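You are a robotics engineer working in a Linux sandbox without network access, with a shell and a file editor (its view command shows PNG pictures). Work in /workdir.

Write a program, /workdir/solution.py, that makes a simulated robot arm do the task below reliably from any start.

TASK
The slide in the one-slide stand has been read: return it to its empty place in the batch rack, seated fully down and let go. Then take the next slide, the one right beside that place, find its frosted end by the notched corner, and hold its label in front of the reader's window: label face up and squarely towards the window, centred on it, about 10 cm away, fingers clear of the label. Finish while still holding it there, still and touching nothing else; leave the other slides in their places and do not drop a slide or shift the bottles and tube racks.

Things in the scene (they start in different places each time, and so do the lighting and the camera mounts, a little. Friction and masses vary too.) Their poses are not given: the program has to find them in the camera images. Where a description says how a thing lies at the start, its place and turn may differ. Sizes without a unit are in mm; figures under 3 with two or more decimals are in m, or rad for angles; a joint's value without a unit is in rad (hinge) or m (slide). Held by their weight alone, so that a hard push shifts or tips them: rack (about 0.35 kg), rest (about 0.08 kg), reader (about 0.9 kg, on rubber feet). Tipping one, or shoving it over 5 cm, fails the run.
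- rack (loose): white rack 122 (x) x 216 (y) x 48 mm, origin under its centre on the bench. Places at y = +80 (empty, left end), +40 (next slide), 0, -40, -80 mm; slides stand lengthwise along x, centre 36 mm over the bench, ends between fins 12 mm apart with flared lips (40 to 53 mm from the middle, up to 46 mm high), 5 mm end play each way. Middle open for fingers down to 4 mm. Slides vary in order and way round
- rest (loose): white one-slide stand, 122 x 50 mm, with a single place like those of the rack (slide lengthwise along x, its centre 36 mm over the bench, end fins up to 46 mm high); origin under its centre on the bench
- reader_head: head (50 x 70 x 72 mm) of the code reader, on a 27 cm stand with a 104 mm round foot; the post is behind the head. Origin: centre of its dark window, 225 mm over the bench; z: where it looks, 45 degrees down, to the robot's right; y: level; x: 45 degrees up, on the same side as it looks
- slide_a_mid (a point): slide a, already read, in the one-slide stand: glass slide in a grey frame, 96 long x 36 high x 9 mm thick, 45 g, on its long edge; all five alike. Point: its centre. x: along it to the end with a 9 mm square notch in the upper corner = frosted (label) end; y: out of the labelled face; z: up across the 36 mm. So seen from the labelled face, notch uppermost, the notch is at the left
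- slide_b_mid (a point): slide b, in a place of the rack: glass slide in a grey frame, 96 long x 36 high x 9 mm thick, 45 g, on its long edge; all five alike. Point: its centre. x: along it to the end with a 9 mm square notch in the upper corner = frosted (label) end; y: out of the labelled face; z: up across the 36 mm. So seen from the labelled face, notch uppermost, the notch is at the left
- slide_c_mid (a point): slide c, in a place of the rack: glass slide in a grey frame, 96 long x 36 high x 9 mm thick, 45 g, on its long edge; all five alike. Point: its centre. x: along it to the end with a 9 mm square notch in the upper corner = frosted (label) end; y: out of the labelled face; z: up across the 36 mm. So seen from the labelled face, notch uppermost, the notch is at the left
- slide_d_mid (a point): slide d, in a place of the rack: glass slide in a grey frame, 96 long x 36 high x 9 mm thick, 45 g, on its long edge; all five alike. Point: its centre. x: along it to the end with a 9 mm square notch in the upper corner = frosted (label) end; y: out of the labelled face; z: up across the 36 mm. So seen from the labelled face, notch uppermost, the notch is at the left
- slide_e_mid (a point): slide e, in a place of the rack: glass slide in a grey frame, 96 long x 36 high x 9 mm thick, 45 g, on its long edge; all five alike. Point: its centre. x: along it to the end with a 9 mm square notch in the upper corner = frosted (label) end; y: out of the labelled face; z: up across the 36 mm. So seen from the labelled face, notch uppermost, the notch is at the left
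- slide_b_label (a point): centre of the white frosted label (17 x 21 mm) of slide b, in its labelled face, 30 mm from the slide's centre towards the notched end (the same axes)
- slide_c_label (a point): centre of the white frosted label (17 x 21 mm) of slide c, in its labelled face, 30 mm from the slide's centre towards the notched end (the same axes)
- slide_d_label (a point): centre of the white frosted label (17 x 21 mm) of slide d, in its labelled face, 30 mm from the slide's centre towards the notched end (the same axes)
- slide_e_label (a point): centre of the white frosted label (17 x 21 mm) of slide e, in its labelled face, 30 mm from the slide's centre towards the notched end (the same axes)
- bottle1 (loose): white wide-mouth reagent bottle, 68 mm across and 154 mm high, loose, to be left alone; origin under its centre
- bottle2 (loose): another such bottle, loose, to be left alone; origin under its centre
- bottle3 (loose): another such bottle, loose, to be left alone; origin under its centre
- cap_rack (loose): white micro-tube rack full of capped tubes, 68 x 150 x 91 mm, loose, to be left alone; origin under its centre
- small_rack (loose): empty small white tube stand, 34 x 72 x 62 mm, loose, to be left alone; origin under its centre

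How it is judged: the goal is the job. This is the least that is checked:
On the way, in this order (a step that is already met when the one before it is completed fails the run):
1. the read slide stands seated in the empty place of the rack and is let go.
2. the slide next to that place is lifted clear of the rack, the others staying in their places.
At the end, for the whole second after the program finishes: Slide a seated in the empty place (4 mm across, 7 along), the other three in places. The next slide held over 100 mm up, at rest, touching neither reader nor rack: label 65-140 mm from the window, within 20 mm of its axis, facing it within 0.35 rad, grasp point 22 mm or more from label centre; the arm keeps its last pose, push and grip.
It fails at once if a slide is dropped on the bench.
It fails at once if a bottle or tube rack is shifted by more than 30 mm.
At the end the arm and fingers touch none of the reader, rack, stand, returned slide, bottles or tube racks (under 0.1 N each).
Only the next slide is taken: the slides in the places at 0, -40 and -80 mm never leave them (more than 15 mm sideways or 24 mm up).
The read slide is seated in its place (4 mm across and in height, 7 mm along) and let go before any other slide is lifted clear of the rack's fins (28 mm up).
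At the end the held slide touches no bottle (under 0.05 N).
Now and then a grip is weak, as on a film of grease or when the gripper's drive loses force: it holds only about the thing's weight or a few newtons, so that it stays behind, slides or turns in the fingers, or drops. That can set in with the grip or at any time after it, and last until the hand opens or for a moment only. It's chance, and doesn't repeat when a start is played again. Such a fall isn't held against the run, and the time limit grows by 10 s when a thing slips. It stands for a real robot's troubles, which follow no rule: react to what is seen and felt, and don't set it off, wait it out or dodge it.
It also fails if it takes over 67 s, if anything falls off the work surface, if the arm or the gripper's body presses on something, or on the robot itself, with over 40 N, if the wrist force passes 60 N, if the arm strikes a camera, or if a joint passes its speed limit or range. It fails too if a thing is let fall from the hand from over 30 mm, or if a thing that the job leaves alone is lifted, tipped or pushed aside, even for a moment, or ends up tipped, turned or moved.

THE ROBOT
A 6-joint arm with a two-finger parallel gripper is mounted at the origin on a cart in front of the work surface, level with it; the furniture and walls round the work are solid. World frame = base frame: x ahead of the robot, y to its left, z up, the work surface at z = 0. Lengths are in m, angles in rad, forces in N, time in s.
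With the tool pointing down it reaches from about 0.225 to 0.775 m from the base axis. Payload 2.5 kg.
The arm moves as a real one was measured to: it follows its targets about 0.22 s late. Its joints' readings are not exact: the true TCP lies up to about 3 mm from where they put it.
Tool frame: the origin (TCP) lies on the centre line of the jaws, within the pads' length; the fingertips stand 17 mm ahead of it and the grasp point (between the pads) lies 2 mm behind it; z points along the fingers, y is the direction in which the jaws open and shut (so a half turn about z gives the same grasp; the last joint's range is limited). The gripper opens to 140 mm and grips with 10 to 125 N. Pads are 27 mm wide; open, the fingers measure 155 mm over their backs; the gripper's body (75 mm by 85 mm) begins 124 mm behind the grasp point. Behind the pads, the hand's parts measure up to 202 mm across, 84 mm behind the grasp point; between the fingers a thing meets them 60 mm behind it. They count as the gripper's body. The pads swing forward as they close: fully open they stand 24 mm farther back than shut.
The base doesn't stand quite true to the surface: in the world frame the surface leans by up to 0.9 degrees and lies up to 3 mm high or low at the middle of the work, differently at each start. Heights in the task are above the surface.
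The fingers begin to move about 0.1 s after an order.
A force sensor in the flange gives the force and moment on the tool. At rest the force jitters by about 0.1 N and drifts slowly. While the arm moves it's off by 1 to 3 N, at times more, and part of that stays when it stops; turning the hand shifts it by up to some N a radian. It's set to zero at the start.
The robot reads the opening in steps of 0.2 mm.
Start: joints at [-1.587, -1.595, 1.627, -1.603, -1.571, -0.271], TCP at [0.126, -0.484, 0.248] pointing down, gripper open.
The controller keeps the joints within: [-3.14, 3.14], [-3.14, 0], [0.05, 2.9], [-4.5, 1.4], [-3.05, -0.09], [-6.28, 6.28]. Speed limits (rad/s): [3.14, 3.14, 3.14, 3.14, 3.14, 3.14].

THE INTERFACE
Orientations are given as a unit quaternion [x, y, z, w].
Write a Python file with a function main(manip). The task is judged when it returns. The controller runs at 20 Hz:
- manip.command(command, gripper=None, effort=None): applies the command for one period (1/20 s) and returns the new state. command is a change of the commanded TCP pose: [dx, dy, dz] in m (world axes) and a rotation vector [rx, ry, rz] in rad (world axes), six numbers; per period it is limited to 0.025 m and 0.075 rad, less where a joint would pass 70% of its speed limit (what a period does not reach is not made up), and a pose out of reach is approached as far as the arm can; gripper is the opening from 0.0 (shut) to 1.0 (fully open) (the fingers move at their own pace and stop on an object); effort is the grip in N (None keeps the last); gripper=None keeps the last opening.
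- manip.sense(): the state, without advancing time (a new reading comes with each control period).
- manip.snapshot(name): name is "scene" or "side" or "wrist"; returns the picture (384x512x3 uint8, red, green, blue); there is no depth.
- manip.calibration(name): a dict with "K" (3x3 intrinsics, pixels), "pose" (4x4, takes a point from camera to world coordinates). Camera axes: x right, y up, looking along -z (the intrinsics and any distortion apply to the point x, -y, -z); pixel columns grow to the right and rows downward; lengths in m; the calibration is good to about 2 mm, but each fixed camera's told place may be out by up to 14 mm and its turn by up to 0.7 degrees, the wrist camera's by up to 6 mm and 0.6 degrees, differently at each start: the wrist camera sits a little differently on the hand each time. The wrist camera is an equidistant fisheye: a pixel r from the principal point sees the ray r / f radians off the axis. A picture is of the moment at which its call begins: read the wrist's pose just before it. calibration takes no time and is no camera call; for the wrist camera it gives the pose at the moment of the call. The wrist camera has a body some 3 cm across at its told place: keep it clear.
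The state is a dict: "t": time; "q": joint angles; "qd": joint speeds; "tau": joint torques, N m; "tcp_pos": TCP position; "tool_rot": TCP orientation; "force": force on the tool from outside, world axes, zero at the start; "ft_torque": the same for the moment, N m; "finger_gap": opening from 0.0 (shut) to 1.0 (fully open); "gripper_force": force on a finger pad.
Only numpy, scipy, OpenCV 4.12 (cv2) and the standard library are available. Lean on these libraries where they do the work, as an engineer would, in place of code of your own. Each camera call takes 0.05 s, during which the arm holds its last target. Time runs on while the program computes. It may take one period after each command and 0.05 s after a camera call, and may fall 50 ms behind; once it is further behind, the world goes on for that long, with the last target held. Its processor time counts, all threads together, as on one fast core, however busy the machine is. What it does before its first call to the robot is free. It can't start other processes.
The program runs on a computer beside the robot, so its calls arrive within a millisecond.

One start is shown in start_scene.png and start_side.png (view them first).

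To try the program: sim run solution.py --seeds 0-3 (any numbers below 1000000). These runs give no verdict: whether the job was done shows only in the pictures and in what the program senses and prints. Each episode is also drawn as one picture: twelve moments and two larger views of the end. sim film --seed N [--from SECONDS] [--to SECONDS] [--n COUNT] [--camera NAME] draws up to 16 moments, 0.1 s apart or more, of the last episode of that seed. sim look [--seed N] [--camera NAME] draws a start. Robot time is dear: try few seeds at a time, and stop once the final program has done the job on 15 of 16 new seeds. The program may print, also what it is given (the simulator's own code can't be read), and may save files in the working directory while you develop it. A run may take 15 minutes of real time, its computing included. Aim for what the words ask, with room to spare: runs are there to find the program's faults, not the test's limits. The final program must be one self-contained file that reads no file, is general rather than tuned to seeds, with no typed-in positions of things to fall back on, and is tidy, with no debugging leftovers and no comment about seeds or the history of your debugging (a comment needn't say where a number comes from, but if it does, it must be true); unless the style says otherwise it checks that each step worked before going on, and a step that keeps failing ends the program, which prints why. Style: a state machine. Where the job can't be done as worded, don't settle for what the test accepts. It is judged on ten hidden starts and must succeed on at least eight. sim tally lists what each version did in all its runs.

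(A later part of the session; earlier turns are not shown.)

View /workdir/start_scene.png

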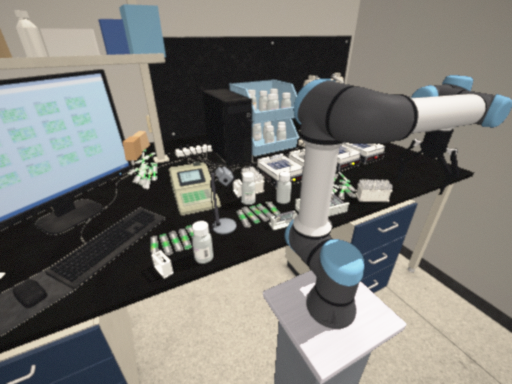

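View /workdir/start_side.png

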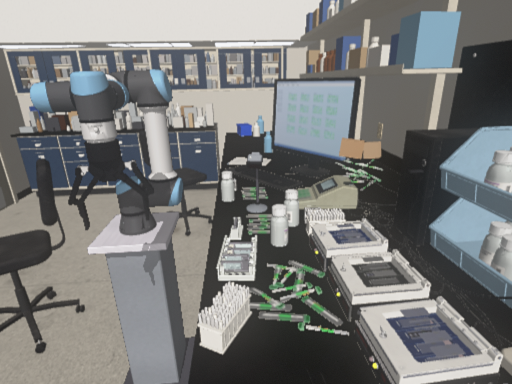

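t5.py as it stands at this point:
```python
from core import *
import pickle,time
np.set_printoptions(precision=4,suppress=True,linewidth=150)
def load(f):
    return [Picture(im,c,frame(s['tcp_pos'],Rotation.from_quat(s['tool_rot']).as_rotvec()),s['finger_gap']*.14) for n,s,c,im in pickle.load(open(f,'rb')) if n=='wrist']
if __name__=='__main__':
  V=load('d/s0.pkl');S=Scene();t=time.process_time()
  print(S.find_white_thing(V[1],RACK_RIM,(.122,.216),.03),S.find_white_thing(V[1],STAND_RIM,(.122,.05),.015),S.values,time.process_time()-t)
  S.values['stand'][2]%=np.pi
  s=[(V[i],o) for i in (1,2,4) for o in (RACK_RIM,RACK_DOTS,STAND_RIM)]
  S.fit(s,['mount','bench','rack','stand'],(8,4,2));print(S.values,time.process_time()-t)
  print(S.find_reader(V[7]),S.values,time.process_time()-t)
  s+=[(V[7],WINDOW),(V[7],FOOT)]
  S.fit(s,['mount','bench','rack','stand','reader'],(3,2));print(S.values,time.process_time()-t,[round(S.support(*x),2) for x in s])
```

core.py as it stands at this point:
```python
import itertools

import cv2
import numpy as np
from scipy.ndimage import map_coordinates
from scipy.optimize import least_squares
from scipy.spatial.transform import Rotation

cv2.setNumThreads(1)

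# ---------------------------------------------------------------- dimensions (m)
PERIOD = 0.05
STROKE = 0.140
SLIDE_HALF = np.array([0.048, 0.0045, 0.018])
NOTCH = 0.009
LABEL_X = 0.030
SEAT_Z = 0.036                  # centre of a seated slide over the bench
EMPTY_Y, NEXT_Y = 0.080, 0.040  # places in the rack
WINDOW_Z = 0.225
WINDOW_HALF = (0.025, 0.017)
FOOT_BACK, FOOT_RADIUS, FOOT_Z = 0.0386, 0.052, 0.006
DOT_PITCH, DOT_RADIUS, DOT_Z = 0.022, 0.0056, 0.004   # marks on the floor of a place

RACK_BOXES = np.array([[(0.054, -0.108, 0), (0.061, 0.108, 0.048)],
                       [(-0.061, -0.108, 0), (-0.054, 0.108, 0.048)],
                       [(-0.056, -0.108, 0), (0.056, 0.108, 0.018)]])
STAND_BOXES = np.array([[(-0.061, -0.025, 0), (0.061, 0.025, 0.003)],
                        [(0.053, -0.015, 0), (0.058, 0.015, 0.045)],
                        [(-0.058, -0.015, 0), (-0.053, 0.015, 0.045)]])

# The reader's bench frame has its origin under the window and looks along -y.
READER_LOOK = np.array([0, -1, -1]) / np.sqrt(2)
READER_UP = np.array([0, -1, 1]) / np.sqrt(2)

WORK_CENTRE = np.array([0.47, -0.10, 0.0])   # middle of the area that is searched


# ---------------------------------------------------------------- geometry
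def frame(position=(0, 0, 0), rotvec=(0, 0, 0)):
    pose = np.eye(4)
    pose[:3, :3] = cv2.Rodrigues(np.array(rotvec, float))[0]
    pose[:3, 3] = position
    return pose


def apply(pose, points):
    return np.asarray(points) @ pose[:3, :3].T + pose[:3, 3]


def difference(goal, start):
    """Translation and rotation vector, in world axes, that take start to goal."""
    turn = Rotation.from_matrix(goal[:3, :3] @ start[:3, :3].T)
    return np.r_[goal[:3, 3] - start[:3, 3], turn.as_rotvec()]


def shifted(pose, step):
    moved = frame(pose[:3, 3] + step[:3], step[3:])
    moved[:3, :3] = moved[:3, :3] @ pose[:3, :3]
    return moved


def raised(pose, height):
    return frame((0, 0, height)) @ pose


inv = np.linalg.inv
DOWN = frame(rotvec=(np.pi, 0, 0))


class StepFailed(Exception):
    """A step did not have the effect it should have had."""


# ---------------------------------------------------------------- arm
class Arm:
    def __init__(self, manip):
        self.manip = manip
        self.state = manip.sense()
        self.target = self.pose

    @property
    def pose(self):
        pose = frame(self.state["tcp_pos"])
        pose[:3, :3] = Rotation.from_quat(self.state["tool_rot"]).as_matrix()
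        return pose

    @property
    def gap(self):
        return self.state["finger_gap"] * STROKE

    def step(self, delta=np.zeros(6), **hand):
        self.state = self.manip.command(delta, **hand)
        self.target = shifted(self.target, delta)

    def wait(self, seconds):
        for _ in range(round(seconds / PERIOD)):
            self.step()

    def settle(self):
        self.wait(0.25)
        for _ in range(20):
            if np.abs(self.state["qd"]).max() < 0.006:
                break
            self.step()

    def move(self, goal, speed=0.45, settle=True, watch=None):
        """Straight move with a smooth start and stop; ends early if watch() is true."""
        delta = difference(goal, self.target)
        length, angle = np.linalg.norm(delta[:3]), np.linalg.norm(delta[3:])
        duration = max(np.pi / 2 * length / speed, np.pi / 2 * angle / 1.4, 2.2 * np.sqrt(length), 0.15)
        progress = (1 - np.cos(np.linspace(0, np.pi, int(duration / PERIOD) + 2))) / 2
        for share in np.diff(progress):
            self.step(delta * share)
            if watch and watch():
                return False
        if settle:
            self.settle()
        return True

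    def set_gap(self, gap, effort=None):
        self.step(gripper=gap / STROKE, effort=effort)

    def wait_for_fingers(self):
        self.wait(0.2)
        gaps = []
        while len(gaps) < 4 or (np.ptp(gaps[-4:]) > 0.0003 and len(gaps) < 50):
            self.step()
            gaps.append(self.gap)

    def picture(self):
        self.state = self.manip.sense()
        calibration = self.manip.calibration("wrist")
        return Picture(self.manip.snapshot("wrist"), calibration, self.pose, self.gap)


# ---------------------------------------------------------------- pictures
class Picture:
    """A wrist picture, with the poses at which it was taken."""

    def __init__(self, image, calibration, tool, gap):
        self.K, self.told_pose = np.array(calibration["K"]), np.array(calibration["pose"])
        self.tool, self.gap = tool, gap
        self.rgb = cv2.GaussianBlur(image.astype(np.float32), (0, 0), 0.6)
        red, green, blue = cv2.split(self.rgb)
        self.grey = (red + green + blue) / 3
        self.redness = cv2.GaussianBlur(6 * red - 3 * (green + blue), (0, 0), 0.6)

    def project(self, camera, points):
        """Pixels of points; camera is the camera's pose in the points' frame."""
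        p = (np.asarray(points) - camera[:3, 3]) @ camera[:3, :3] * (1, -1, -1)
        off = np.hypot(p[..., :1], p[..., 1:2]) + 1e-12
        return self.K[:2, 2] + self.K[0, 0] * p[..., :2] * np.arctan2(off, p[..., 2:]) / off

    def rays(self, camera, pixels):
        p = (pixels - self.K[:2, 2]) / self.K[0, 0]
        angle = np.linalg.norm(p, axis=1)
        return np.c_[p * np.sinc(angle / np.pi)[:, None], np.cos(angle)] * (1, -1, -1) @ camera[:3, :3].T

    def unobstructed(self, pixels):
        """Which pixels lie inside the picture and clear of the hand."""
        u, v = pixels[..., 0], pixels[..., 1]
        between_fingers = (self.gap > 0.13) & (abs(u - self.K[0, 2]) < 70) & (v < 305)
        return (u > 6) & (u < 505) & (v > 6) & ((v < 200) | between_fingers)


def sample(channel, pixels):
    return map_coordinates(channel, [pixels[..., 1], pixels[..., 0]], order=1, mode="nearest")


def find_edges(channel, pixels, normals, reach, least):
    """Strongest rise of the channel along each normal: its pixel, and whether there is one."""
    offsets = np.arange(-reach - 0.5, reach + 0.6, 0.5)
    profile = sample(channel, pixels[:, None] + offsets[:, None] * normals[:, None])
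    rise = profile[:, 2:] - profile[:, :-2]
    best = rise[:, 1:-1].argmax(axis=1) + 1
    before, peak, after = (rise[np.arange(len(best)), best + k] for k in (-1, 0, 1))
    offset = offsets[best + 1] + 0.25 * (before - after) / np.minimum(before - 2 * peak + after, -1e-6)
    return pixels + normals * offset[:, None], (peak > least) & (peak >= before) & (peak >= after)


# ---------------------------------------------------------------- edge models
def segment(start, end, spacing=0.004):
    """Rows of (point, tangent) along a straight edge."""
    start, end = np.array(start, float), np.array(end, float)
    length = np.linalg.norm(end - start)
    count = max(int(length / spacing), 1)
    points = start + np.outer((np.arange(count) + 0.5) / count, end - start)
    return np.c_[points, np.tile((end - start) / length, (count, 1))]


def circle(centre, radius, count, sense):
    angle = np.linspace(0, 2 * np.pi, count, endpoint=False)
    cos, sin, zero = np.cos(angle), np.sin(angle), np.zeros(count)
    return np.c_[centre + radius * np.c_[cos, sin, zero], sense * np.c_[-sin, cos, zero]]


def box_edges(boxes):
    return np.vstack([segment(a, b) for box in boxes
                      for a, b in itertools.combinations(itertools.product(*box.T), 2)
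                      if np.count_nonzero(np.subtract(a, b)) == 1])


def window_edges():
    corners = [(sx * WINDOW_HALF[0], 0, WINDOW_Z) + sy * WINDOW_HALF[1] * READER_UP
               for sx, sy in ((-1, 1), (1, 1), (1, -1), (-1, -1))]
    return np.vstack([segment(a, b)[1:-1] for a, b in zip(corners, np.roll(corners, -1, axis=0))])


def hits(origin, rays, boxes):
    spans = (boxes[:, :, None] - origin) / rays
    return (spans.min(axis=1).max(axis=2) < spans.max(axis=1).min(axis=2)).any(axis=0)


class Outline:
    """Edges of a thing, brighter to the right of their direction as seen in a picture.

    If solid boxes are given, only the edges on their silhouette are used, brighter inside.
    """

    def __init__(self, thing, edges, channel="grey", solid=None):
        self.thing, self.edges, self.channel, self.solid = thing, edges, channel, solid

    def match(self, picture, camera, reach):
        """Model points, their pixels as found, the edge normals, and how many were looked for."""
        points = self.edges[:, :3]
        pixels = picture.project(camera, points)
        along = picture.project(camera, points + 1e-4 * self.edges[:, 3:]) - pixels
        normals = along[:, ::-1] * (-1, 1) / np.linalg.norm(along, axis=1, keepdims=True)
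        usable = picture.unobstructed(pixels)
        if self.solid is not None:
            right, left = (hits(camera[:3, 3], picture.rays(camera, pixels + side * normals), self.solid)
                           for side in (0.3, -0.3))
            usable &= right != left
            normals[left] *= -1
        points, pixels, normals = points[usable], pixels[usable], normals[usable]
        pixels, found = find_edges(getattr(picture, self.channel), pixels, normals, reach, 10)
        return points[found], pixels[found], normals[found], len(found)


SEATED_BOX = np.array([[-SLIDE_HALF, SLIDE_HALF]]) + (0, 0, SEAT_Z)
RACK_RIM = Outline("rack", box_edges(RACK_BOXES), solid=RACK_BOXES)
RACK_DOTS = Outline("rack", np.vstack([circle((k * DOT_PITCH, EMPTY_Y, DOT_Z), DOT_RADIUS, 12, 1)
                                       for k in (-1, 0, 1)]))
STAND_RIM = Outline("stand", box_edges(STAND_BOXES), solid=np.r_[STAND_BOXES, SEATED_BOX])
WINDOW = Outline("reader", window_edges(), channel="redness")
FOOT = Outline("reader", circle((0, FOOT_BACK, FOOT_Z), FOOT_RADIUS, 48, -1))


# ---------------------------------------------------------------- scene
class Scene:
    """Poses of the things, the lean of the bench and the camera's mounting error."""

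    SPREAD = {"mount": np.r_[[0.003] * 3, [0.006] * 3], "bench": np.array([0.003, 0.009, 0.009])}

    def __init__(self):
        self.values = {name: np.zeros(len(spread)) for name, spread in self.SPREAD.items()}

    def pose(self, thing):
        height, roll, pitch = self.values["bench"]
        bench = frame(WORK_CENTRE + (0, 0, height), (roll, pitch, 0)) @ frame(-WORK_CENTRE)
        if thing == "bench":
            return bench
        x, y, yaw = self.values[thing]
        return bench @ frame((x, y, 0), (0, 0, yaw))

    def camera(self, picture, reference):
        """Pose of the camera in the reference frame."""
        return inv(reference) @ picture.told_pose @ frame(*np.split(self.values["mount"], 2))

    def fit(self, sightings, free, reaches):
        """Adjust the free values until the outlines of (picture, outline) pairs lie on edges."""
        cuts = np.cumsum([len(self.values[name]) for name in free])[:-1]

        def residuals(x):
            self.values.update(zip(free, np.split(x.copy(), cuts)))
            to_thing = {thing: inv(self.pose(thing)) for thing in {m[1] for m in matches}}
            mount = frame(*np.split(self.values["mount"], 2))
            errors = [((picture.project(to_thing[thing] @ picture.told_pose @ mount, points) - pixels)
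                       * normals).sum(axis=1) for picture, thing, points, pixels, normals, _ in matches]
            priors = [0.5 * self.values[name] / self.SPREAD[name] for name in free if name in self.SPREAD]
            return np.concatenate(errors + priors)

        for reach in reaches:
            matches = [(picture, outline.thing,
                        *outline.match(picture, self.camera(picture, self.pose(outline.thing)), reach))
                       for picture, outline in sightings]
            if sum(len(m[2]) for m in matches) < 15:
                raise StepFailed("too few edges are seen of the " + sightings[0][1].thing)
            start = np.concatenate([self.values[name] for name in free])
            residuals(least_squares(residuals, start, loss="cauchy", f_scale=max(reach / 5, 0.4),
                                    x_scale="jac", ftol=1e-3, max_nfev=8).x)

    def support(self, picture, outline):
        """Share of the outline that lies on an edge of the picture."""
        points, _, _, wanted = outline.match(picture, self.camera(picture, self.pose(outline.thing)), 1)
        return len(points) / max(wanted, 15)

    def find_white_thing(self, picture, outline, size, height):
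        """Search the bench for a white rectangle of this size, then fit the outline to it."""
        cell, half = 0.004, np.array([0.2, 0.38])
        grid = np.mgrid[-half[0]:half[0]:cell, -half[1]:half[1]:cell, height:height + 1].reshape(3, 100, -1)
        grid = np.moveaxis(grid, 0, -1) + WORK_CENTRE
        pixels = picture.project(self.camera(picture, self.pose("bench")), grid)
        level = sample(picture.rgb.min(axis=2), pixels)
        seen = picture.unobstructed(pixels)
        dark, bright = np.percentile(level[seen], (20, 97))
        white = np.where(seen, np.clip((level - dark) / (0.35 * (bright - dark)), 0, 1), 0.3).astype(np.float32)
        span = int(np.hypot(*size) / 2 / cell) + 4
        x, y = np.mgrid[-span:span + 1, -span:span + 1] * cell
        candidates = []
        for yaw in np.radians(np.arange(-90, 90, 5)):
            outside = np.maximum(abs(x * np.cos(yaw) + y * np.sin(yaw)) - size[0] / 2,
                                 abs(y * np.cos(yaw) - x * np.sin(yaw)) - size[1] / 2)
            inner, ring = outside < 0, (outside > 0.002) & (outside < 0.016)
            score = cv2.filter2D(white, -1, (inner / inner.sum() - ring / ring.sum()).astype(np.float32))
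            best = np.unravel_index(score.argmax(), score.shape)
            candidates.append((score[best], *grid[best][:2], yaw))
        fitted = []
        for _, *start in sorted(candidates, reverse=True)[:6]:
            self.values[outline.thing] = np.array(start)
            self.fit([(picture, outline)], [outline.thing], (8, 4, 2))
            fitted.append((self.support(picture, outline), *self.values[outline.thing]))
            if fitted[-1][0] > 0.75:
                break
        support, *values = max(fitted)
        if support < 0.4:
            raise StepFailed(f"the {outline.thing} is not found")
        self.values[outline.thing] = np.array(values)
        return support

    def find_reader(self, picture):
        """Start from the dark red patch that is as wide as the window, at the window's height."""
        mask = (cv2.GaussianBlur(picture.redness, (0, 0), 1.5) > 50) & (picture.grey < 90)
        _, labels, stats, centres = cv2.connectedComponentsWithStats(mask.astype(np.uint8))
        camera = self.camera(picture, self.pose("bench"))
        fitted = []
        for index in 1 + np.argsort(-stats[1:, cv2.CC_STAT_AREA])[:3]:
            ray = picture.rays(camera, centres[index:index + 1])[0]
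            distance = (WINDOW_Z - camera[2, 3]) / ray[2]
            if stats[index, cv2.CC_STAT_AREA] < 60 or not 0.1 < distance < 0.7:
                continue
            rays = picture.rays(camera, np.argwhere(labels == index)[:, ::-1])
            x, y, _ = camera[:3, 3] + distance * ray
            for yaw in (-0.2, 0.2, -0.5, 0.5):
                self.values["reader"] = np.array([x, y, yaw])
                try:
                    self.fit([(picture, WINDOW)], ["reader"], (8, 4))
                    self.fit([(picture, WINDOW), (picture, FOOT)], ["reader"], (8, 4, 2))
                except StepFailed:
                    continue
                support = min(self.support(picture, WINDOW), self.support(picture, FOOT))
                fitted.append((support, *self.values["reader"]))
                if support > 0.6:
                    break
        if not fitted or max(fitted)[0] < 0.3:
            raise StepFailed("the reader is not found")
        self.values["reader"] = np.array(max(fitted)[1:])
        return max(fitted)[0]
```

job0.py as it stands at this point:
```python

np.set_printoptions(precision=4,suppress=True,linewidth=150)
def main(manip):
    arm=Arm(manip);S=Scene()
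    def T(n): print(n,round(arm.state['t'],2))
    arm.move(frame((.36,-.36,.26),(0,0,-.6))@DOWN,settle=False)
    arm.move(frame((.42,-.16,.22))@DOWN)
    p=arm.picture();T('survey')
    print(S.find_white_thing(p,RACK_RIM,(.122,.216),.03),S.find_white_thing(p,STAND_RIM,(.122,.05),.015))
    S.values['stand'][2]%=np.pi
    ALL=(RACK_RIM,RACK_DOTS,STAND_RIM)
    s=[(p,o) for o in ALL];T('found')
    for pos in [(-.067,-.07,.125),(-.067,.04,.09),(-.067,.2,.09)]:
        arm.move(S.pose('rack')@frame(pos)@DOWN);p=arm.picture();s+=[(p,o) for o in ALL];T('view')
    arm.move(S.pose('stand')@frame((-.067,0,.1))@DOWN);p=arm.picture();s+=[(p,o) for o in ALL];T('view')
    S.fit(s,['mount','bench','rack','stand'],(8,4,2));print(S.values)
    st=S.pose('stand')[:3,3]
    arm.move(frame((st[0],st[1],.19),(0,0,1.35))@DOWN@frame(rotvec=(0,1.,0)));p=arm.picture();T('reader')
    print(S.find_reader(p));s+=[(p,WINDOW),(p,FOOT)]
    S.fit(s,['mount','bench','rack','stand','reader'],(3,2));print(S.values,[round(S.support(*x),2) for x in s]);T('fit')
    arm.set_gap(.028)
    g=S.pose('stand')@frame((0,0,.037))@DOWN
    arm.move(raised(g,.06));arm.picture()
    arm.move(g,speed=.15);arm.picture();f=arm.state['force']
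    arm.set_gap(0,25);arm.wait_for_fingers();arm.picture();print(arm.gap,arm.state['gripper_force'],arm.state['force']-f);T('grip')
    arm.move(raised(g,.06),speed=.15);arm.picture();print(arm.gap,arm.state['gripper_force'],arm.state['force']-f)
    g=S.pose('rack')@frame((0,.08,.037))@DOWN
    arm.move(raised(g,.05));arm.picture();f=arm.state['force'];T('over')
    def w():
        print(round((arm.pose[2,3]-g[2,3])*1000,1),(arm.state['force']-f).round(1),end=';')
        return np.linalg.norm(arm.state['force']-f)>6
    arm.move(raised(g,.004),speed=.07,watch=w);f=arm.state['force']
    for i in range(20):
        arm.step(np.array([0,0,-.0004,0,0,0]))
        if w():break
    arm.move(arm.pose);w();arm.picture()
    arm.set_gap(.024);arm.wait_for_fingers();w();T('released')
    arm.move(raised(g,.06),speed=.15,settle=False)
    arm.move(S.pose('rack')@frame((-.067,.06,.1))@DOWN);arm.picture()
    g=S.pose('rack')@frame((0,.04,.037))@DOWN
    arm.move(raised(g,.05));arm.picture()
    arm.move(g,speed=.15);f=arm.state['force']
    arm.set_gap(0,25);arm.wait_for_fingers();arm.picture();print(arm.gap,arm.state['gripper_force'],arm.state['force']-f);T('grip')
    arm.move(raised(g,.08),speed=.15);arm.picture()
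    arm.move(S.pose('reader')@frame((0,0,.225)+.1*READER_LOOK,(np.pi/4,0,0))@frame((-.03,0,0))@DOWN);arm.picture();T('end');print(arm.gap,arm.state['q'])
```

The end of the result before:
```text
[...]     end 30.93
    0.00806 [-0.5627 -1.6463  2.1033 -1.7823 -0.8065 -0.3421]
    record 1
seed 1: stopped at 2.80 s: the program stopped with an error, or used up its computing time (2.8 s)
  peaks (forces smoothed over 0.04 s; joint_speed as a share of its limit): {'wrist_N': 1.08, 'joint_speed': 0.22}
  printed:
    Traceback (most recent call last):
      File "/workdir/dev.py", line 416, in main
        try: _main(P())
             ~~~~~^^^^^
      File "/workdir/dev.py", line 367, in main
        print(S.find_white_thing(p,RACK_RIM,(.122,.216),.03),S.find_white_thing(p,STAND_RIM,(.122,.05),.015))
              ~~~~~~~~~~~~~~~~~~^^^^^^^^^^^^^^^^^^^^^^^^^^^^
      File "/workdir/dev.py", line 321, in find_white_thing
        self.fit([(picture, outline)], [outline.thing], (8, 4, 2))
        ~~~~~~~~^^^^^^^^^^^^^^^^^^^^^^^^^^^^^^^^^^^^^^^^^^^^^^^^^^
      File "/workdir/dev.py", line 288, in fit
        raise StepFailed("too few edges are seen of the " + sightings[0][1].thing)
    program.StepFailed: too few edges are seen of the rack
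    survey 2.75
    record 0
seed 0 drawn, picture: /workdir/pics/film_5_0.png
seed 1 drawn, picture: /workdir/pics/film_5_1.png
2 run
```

```bash
cd /workdir; python3 - <<'E'
import pickle,numpy as np,cv2
o=pickle.load(open('d/r1.pkl','rb'))[6:]+pickle.load(open('d/r0.pkl','rb'))
ims=[x[3][:,:,::-1] for x in o]
while len(ims)%4: ims.append(ims[0]*0)
cv2.imwrite('d/m.png',np.vstack([np.hstack(ims[i:i+4]) for i in range(0,len(ims),4)]))
z=[cv2.resize((255*(ims[i][120:340,200:300]/255)**.6).astype('u1'),None,fx=4,fy=4,interpolation=cv2.INTER_CUBIC) for i in (2,3,4,9,10)]
cv2.imwrite('d/z.png',np.hstack(z))
E
```

View /workdir/d/m.png

View /workdir/d/z.png

View /workdir/pics/film_5_0.png

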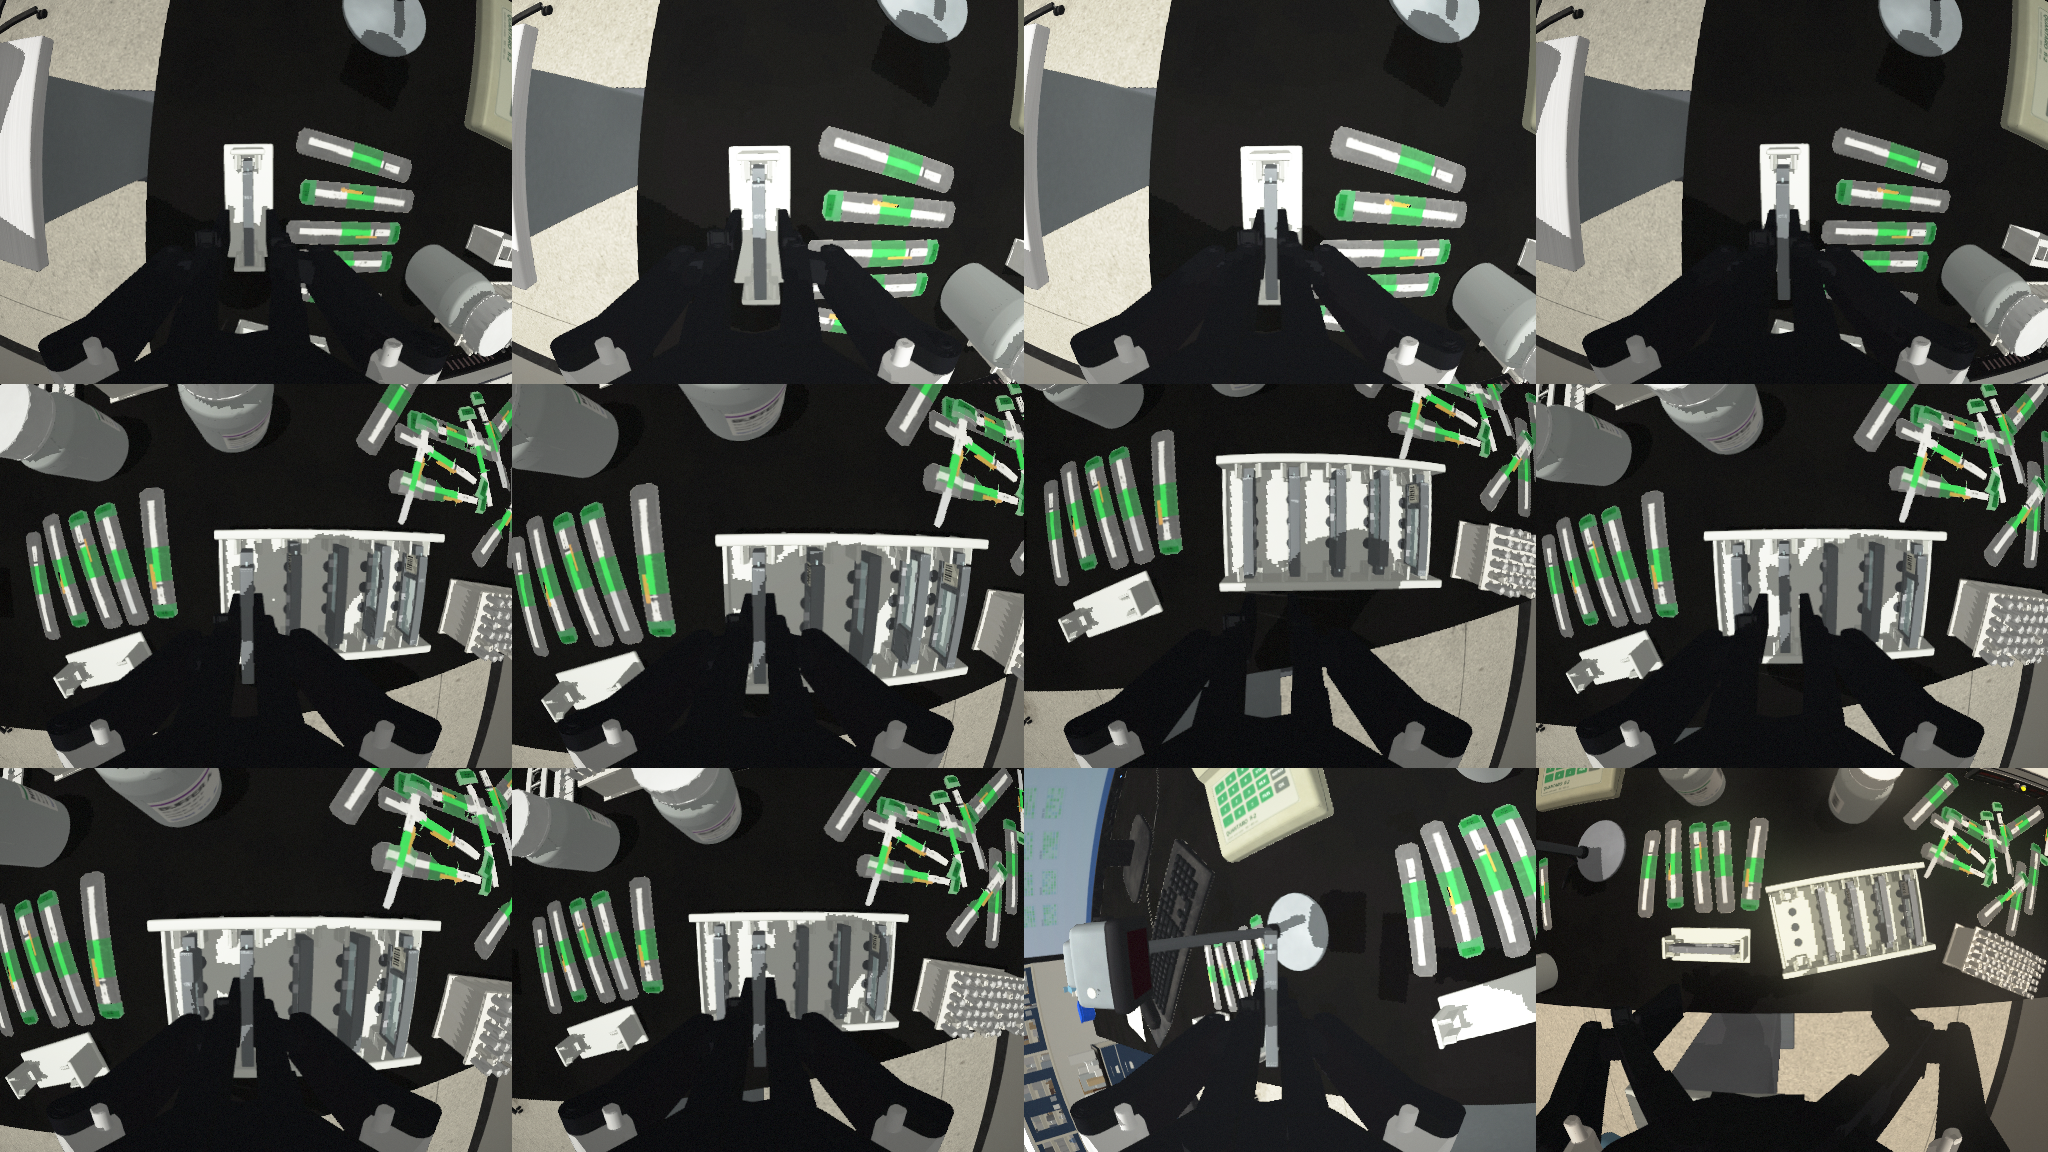

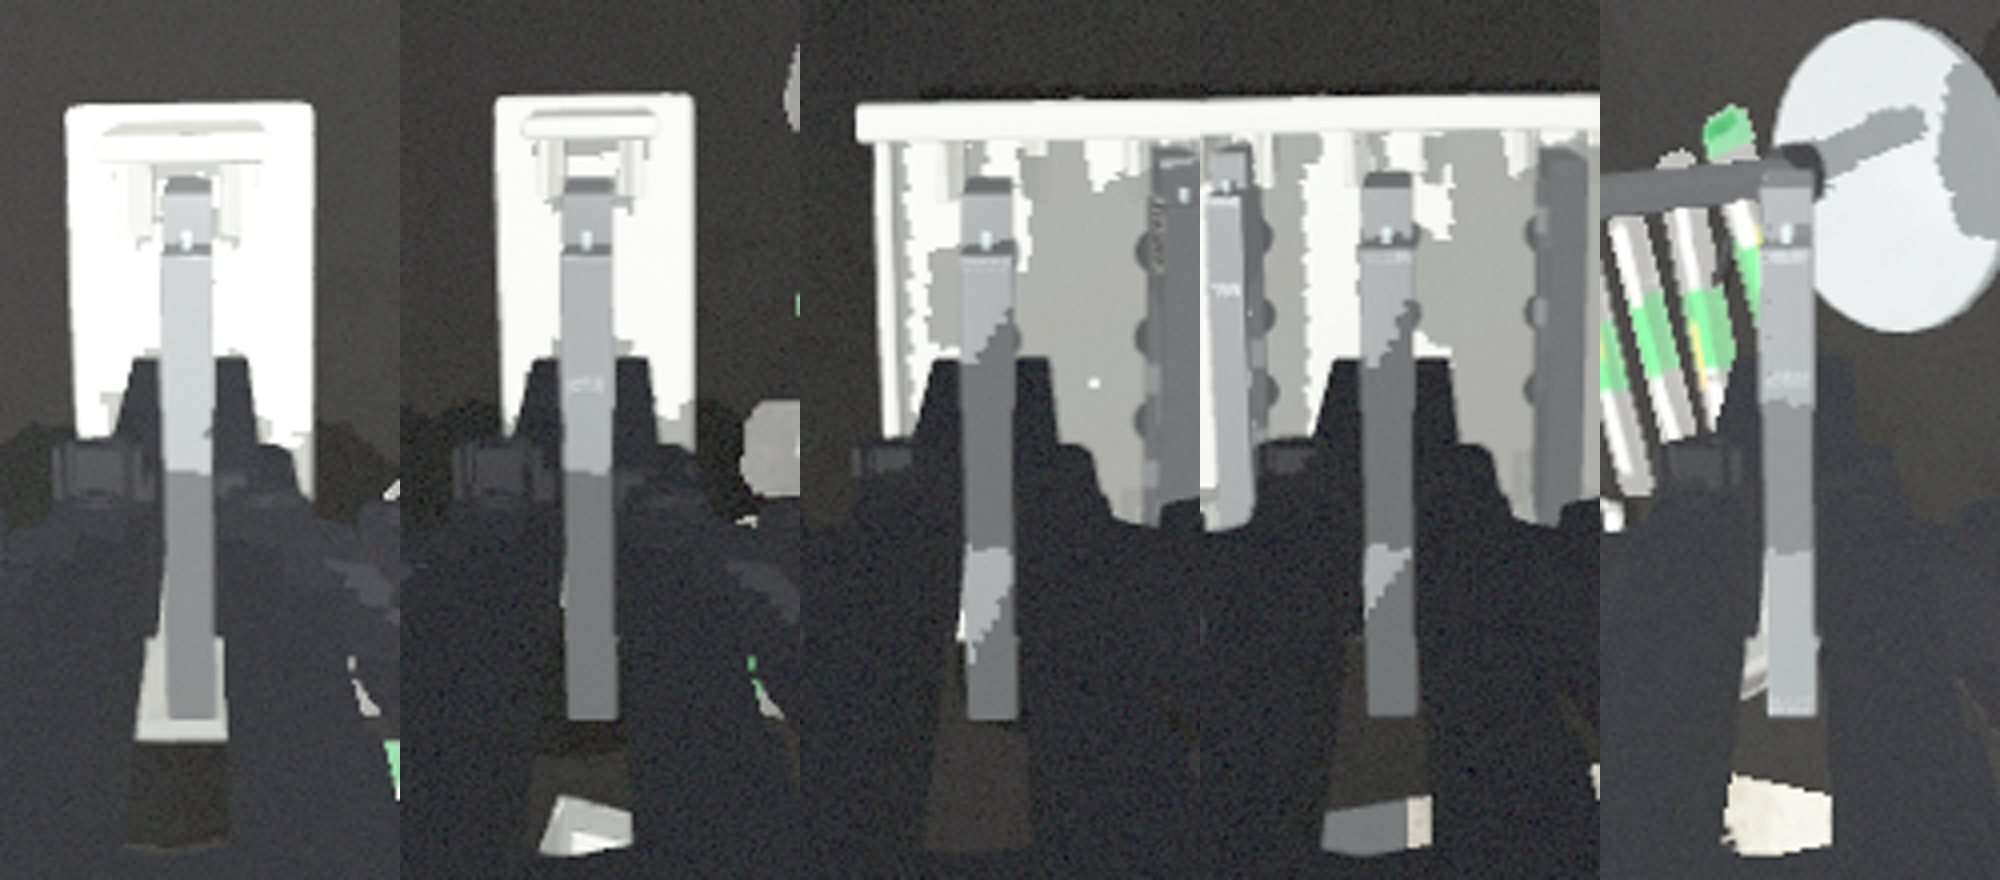

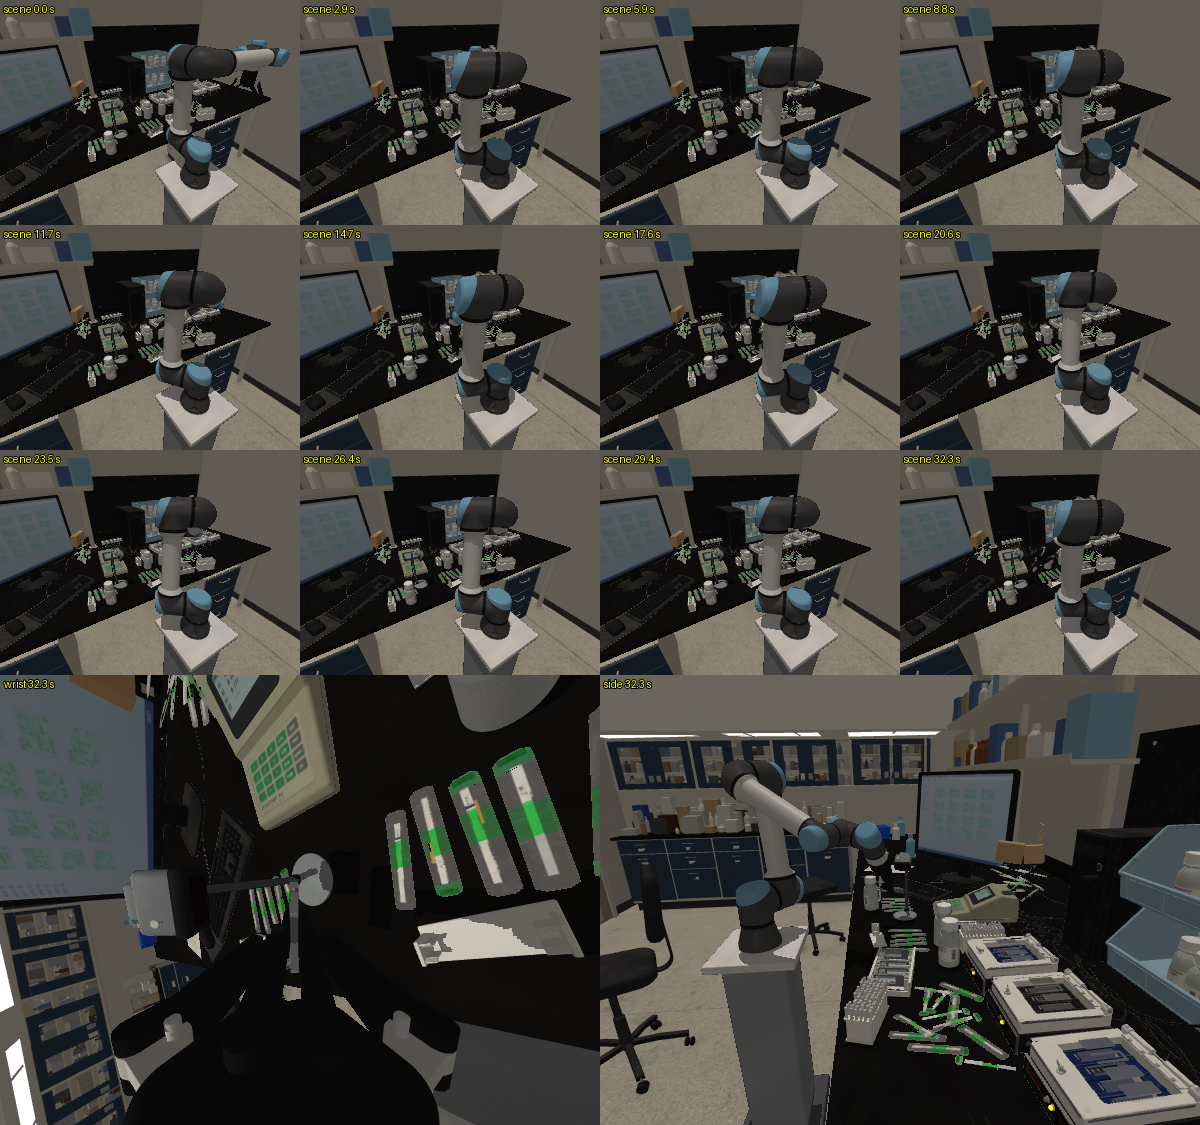

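```bash
cd /workdir; python3 - <<'E'
s=open('core.py').read()
a=s.index("    def find_white_thing");b=s.index("    def find_reader")
s=s[:a]+'''    def choose(self, thing, starts, stages, least):
        """Fit the thing from each start in turn and keep the pose that the edges support best."""
        best = (least, None)
        for start in starts:
            self.values[thing] = np.array(start)
            try:
                for sightings, reaches in stages:
                    self.fit(sightings, [thing], reaches)
            except StepFailed:
                continue
            support = np.mean([self.support(*sighting) for sighting in stages[-1][0]])
            if support > best[0]:
                best = (support, self.values[thing])
            if support > 0.75:
                break
        if best[1] is None:
            raise StepFailed(f"the {thing} is not found")
        self.values[thing] = best[1]
        return best[0]

    def find_white_thing(self, picture, outline, size, height):
        """Search the bench for a white rectangle of this size, dark on all sides, and fit the outline."""
        cell = 0.004
        x, y = np.mgrid[-0.2:0.2:cell, -0.38:0.38:cell]
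        grid = np.dstack([x, y, np.full_like(x, height)]) + WORK_CENTRE
        pixels = picture.project(self.camera(picture, self.pose("bench")), grid)
        level = sample(picture.rgb.min(axis=2), pixels)
        seen = picture.unobstructed(pixels)
        dark, bright = np.percentile(level[seen], (20, 97))
        white = np.where(seen, np.clip((level - dark) / (0.35 * (bright - dark)), 0, 1), 0.3)

        def mean_over(mask):
            return cv2.filter2D(white.astype(np.float32), -1, (mask / mask.sum()).astype(np.float32))

        span = int(np.hypot(*size) / 2 / cell) + 5
        x, y = np.mgrid[-span:span + 1, -span:span + 1] * cell
        candidates = []
        for yaw in np.radians(np.arange(-90, 90, 5)):
            along, across = x * np.cos(yaw) + y * np.sin(yaw), y * np.cos(yaw) - x * np.sin(yaw)
            beyond = np.array([along, -along, across, -across]) - np.repeat(size, 2)[:, None, None] / 2
            outside = beyond.max(axis=0)
            sides = [mean_over((side == outside) & (outside > 0.003) & (outside < 0.018)) for side in beyond]
            score = mean_over(outside < 0) - (np.max(sides, axis=0) + np.mean(sides, axis=0)) / 2
            best = np.unravel_index(score.argmax(), score.shape)
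            candidates.append((score[best], *grid[best][:2], yaw))
        starts = [candidate[1:] for candidate in sorted(candidates, reverse=True)[:8]]
        return self.choose(outline.thing, starts, [([(picture, outline)], (8, 4, 2))], 0.45)

    def find_reader(self, picture):
        """Start from the dark red patches, taken to lie at the window's height."""
        mask = (cv2.GaussianBlur(picture.redness, (0, 0), 1.5) > 50) & (picture.grey < 90)
        _, _, stats, centres = cv2.connectedComponentsWithStats(mask.astype(np.uint8))
        camera = self.camera(picture, self.pose("bench"))
        starts = []
        for index in 1 + np.argsort(-stats[1:, cv2.CC_STAT_AREA])[:3]:
            ray = picture.rays(camera, centres[index:index + 1])[0]
            distance = (WINDOW_Z - camera[2, 3]) / ray[2]
            if stats[index, cv2.CC_STAT_AREA] > 60 and 0.1 < distance < 0.7:
                starts += [(*(camera[:2, 3] + distance * ray[:2]), yaw) for yaw in (-0.2, 0.2, -0.5, 0.5)]
        stages = [([(picture, WINDOW)], (8, 4)), ([(picture, WINDOW), (picture, FOOT)], (8, 4, 2))]
        return self.choose("reader", starts, stages, 0.5)
'''
open('core.py','w').write(s)
E
cat > t6.py <<'E'
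from t5 import *
for f in ('d/r0.pkl','d/r1.pkl'):
  V=load(f);S=Scene();t=time.process_time()
  print(S.find_white_thing(V[0],RACK_RIM,(.122,.216),.03),S.find_white_thing(V[0],STAND_RIM,(.122,.05),.015),S.values,time.process_time()-t)
E
python3 t6.py && cat core.py job0.py rec.py > dev.py && sim run dev.py --seeds 1-4 | cut -c1-420
```

```text
0.9609756097560975 0.9722222222222222 {'mount': array([0., 0., 0., 0., 0., 0.]), 'bench': array([0., 0., 0.]), 'rack': array([ 0.4638, -0.252 ,  0.1909]), 'stand': array([ 0.4226, -0.0465,  1.5353])} 4.71085966
Traceback (most recent call last):
  File "/workdir/t6.py", line 4, in <module>
    print(S.find_white_thing(V[0],RACK_RIM,(.122,.216),.03),S.find_white_thing(V[0],STAND_RIM,(.122,.05),.015),S.values,time.process_time()-t)
                                                            ~~~~~~~~~~~~~~~~~~^^^^^^^^^^^^^^^^^^^^^^^^^^^^^^^^
  File "/workdir/core.py", line 344, in find_white_thing
    return self.choose(outline.thing, starts, [([(picture, outline)], (8, 4, 2))], 0.45)
           ~~~~~~~~~~~^^^^^^^^^^^^^^^^^^^^^^^^^^^^^^^^^^^^^^^^^^^^^^^^^^^^^^^^^^^^^^^^^^
  File "/workdir/core.py", line 314, in choose
    raise StepFailed(f"the {thing} is not found")
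core.StepFailed: the stand is not found
```

```bash
cd /workdir; python3 - <<'E'
s=open('core.py').read()
s=s.replace("        return self.choose(outline.thing, starts,","        print(np.round(sorted(candidates)[::-1][:8],3));cv2.imwrite('d/z.png',cv2.resize(white[::-1,::-1]*255,None,fx=5,fy=5))\n        return self.choose(outline.thing, starts,")
exec(s)
import pickle
n,st,c,im=pickle.load(open('d/r1.pkl','rb'))[0]
p=Picture(im,c,np.eye(4),.14)
try: Scene().find_white_thing(p,STAND_RIM,(.122,.05),.015)
except Exception as e: print(e)
E
```

View /workdir/d/z.png

```text
[[ 0.716  0.414 -0.48  -1.571]
 [ 0.704  0.414 -0.48   1.484]
 [ 0.704  0.414 -0.48  -1.484]
 [ 0.652  0.414 -0.48   1.396]
 [ 0.652  0.414 -0.48  -1.396]
 [ 0.605  0.534 -0.06   0.   ]
 [ 0.604  0.41  -0.48   1.309]
 [ 0.604  0.41  -0.48  -1.309]]
the stand is not found
[ WARN:0@3.101] global loadsave.cpp:1063 imwrite_ Unsupported depth image for selected encoder is fallbacked to CV_8U.
```

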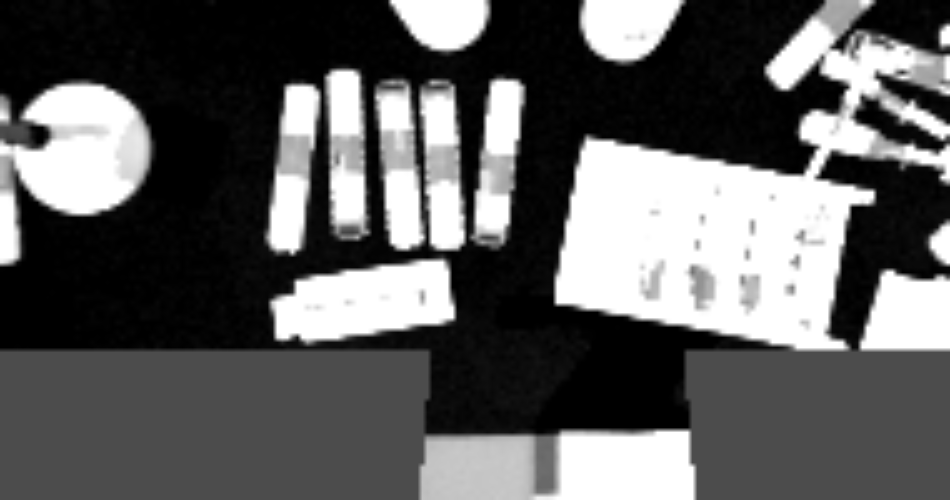

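```bash
cd /workdir; python3 - <<'E'
s=open('core.py').read()
s=s.replace("(0.35 * (bright - dark)), 0, 1), 0.3)","(0.7 * (bright - dark)), 0, 1), 0.2)")
s=s.replace("""            return cv2.filter2D(white.astype(np.float32), -1, (mask / mask.sum()).astype(np.float32))
""","""            return cv2.filter2D(white.astype(np.float32), -1, (mask / mask.sum()).astype(np.float32),
                                borderType=cv2.BORDER_CONSTANT)
""")
a=s.index("        candidates = []\n        for yaw");b=s.index("        return self.choose(outline.thing")
s=s[:a]+'''        yaws, scores = np.radians(np.arange(-90, 90, 6)), []
        for yaw in yaws:
            along, across = x * np.cos(yaw) + y * np.sin(yaw), y * np.cos(yaw) - x * np.sin(yaw)
            beyond = np.array([along, -along, across, -across]) - np.repeat(size, 2)[:, None, None] / 2
            outside = beyond.max(axis=0)
            sides = [mean_over((side == outside) & (outside > 0.003) & (outside < 0.018)) for side in beyond]
            scores.append(mean_over(outside < 0) - (np.max(sides, axis=0) + np.mean(sides, axis=0)) / 2)
        score, turn = np.max(scores, axis=0), yaws[np.argmax(scores, axis=0)]
        peaks = score == cv2.dilate(score, np.ones((7, 7)))
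        starts = np.c_[grid[peaks][:, :2], turn[peaks]][np.argsort(-score[peaks])[:6]]
'''+s[b:]
open('core.py','w').write(s)
E
sed -i 's/(.42,-.16,.22)/(.39,-.16,.22)/' job0.py
python3 t6.py && cat core.py job0.py rec.py > dev.py && sim run dev.py --seeds 1-4 | cut -c1-420
```

```text
0.9609756097560975 0.9722222222222222 {'mount': array([0., 0., 0., 0., 0., 0.]), 'bench': array([0., 0., 0.]), 'rack': array([ 0.4638, -0.252 ,  0.1909]), 'stand': array([ 0.4226, -0.0465,  1.5353])} 3.814297742
0.9153225806451613 0.864516129032258 {'mount': array([0., 0., 0., 0., 0., 0.]), 'bench': array([0., 0., 0.]), 'rack': array([ 0.4719, -0.2834, -0.182 ]), 'stand': array([ 0.4261, -0.018 , -1.4279])} 3.0281901270000002
seed 1: stopped at 12.37 s: the program stopped with an error, or used up its computing time (12.37 s, 1.17 s of it while the program computed)
  peaks (forces smoothed over 0.04 s; joint_speed as a share of its limit): {'wrist_N': 1.08, 'joint_speed': 0.42}
  printed:
    Traceback (most recent call last):
      File "/workdir/dev.py", line 417, in main
        try: _main(P())
             ~~~~~^^^^^
      File "/workdir/dev.py", line 378, in main
        print(S.find_reader(p));s+=[(p,WINDOW),(p,FOOT)]
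              ~~~~~~~~~~~~~^^^
      File "/workdir/dev.py", line 359, in find_reader
        return self.choose("reader", starts, stages, 0.5)
               ~~~~~~~~~~~^^^^^^^^^^^^^^^^^^^^^^^^^^^^^^^
      File "/workdir/dev.py", line 314, in choose
        raise StepFailed(f"the {thing} is not found")
    program.StepFailed: the reader is not found
    survey 2.7
    0.9029126213592233 0.9320987654320988
    found 2.7
    view 5.37
    view 6.72
    view 8.22
    view 10.42
    {'mount': array([ 0.0039,  0.0033, -0.0004,  0.0058, -0.001 , -0.0114]), 'bench': array([ 0.0007, -0.0008,  0.0107]), 'rack': array([ 0.4679, -0.2572,  0.1804]), 'stand': array([ 0.4299, -0.052 ,  1.5263])}
    reader 12.32
    record 2
seed 2: ran (32.26 s, 1.21 s of it while the program computed)
  peaks (forces smoothed over 0.04 s; joint_speed as a share of its limit): {'wrist_N': 18.99, 'joint_speed': 0.43}
  printed:
    survey 2.7
    0.8714859437751004 0.9661016949152542
    found 2.7
    view 5.26
    view 6.56
    view 8.06
    view 10.46
    {'mount': array([-0.0009,  0.0051,  0.0021,  0.0032,  0.003 , -0.0026]), 'bench': array([-0.0012,  0.0097, -0.0031]), 'rack': array([ 0.4535, -0.2656,  0.0772]), 'stand': array([ 0.4278, -0.0445,  1.6114])}
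    reader 12.44
    0.9479166666666667
    {'mount': array([-0.0009,  0.0046,  0.0044,  0.0031,  0.0031, -0.0026]), 'bench': array([ 0.0012,  0.0098, -0.002 ]), 'rack': array([ 0.4535, -0.2656,  0.0771]), 'stand': array([ 0.4277, -0.0445,  1.6114]), 'reader': array([0.5451, 0.1217, 0.1346])} [0.87, 1.0, 0.95, 0.97, 1.0, 0.96, 0.93, 1.0, 0.94, 0.75, 1.0, 0.98, 0.75, 1.0, 0.99, 1.0, 0.92]
    fit 12.44
    0.00806 26.030455827713013 [-0.3259  0.3434  1.8461]
    grip 16.16
    0.00806 25.83210378885269 [-0.2616 -0.1379 -1.5037]
    over 19.71
    50.0 [-0.   0.4 -0.3];49.9 [ 0.   0.  -0.3];49.9 [ 0.2  0.1 -0.3];49.6 [ 0.4  0.6 -0.2];49.0 [ 0.1 -0.1 -0.2];48.2 [-0.   0.   0.1];46.9 [-0.1 -0.1  0. ];45.3 [-0.  -0.1  0.4];43.3 [0.2 0.3 0.2];41.0 [ 0.4 -0.1  0.6];38.4 [ 0.5 -0.3  0.8];35.5 [ 0.  -0.5  0. ];32.4 [ 0.3 -0.4  0.1];29.3 [0.3 0.2 0.8];26.1 [-0.3 -0.2 -0.1];22.9 [0.5 0.2 0.2];19.8 [0.4 0.5 0.4];16.8 [0.5 0.2 0.4];14.1 [ 0.9  0.1 -0.1];11.8 [0.2 0.2
    0.00806 25.95336377620697 [-0.5363  0.0241  1.6643]
    grip 27.61
    end 30.91
    0.00806 [-0.5533 -1.2937  1.6361 -1.3414 -0.9855 -0.8659]
    record 4
seed 3: ran (33.09 s, 1.84 s of it while the program computed)
  peaks (forces smoothed over 0.04 s; joint_speed as a share of its limit): {'wrist_N': 17.97, 'joint_speed': 0.44}
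  printed:
    survey 2.7
    0.97265625 0.9590643274853801
    found 2.7
    view 5.91
    view 7.26
    view 8.81
    view 11.36
    {'mount': array([-0.0012,  0.0003,  0.0003,  0.0063, -0.0048, -0.0096]), 'bench': array([-0.0002,  0.0048, -0.0127]), 'rack': array([ 0.4432, -0.2683, -0.1191]), 'stand': array([ 0.4327, -0.0315,  1.5504])}
    reader 13.22
    0.875
    {'mount': array([-0.0012,  0.0003,  0.0003,  0.0063, -0.0046, -0.0096]), 'bench': array([-0.0002,  0.005 , -0.0126]), 'rack': array([ 0.4432, -0.2683, -0.1191]), 'stand': array([ 0.4327, -0.0315,  1.5504]), 'reader': array([0.4992, 0.1361, 0.0678])} [0.97, 1.0, 0.96, 0.94, 1.0, 1.0, 0.96, 0.92, 0.94, 0.77, 0.92, 0.99, 0.77, 0.94, 0.96, 1.0, 0.75]
    fit 13.22
    0.00806 26.06766253709793 [-0.6704  0.1461  1.6117]
    grip 16.94
    0.00806 25.865057408809662 [ 0.5327 -0.4325 -1.1116]
    over 20.74
    50.0 [ 0.5 -0.  -0.1];50.0 [ 0.4 -0.1  0.1];49.9 [0.4 0.3 0.1];49.6 [0.2 0.1 0.2];49.1 [0.3 0.3 0.3];48.2 [-0.  -0.6  0.1];46.9 [0.4 0.1 0.9];45.3 [0.6 0.2 0.7];43.3 [-0.1 -0.   1. ];41.0 [ 0.2 -0.5  1.3];38.4 [ 0.4 -0.2  0. ];35.5 [ 0.4 -0.4  0.9];32.4 [0.2 0.1 0.6];29.3 [0.7 0.4 0.8];26.1 [-0.3 -0.1  0.1];22.9 [-0.2 -0.4  0.6];19.8 [ 0.4 -0.1  0.4];16.9 [0.6 0.1 0.8];14.1 [ 0.8 -0.1  0.6];11.8 [ 0.6 -0.1  0.8];
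    0.00806 25.972093641757965 [ 0.2639 -0.2567  1.4514]
    grip 28.49
    end 31.74
    0.00806 [-0.5997 -1.459   1.8458 -1.4075 -0.973  -0.8461]
    record 5
seed 4: stopped at 12.84 s: the program stopped with an error, or used up its computing time (12.84 s, 1.14 s of it while the program computed)
  peaks (forces smoothed over 0.04 s; joint_speed as a share of its limit): {'wrist_N': 1.09, 'joint_speed': 0.41}
  printed:
    Traceback (most recent call last):
      File "/workdir/dev.py", line 417, in main
        try: _main(P())
             ~~~~~^^^^^
      File "/workdir/dev.py", line 378, in main
        print(S.find_reader(p));s+=[(p,WINDOW),(p,FOOT)]
              ~~~~~~~~~~~~~^^^
      File "/workdir/dev.py", line 359, in find_reader
        return self.choose("reader", starts, stages, 0.5)
               ~~~~~~~~~~~^^^^^^^^^^^^^^^^^^^^^^^^^^^^^^^
      File "/workdir/dev.py", line 314, in choose
        raise StepFailed(f"the {thing} is not found")
    program.StepFailed: the reader is not found
    survey 2.7
    0.9734513274336283 0.8953488372093024
    found 2.7
    view 5.33
    view 6.67
    view 8.18
    view 10.78
    {'mount': array([ 0.0002, -0.0007, -0.0002,  0.0055,  0.0011, -0.0138]), 'bench': array([ 0.0001, -0.0004,  0.0058]), 'rack': array([ 0.4548, -0.2873,  0.0146]), 'stand': array([ 0.434 , -0.0192,  1.7782])}
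    reader 12.79
    record 3
seed 1 drawn, picture: /workdir/pics/film_9_1.png
seed 2 drawn, picture: /workdir/pics/film_9_2.png
seed 3 drawn, picture: /workdir/pics/film_9_3.png
seed 4 drawn, picture: /workdir/pics/film_9_4.png
4 run
```

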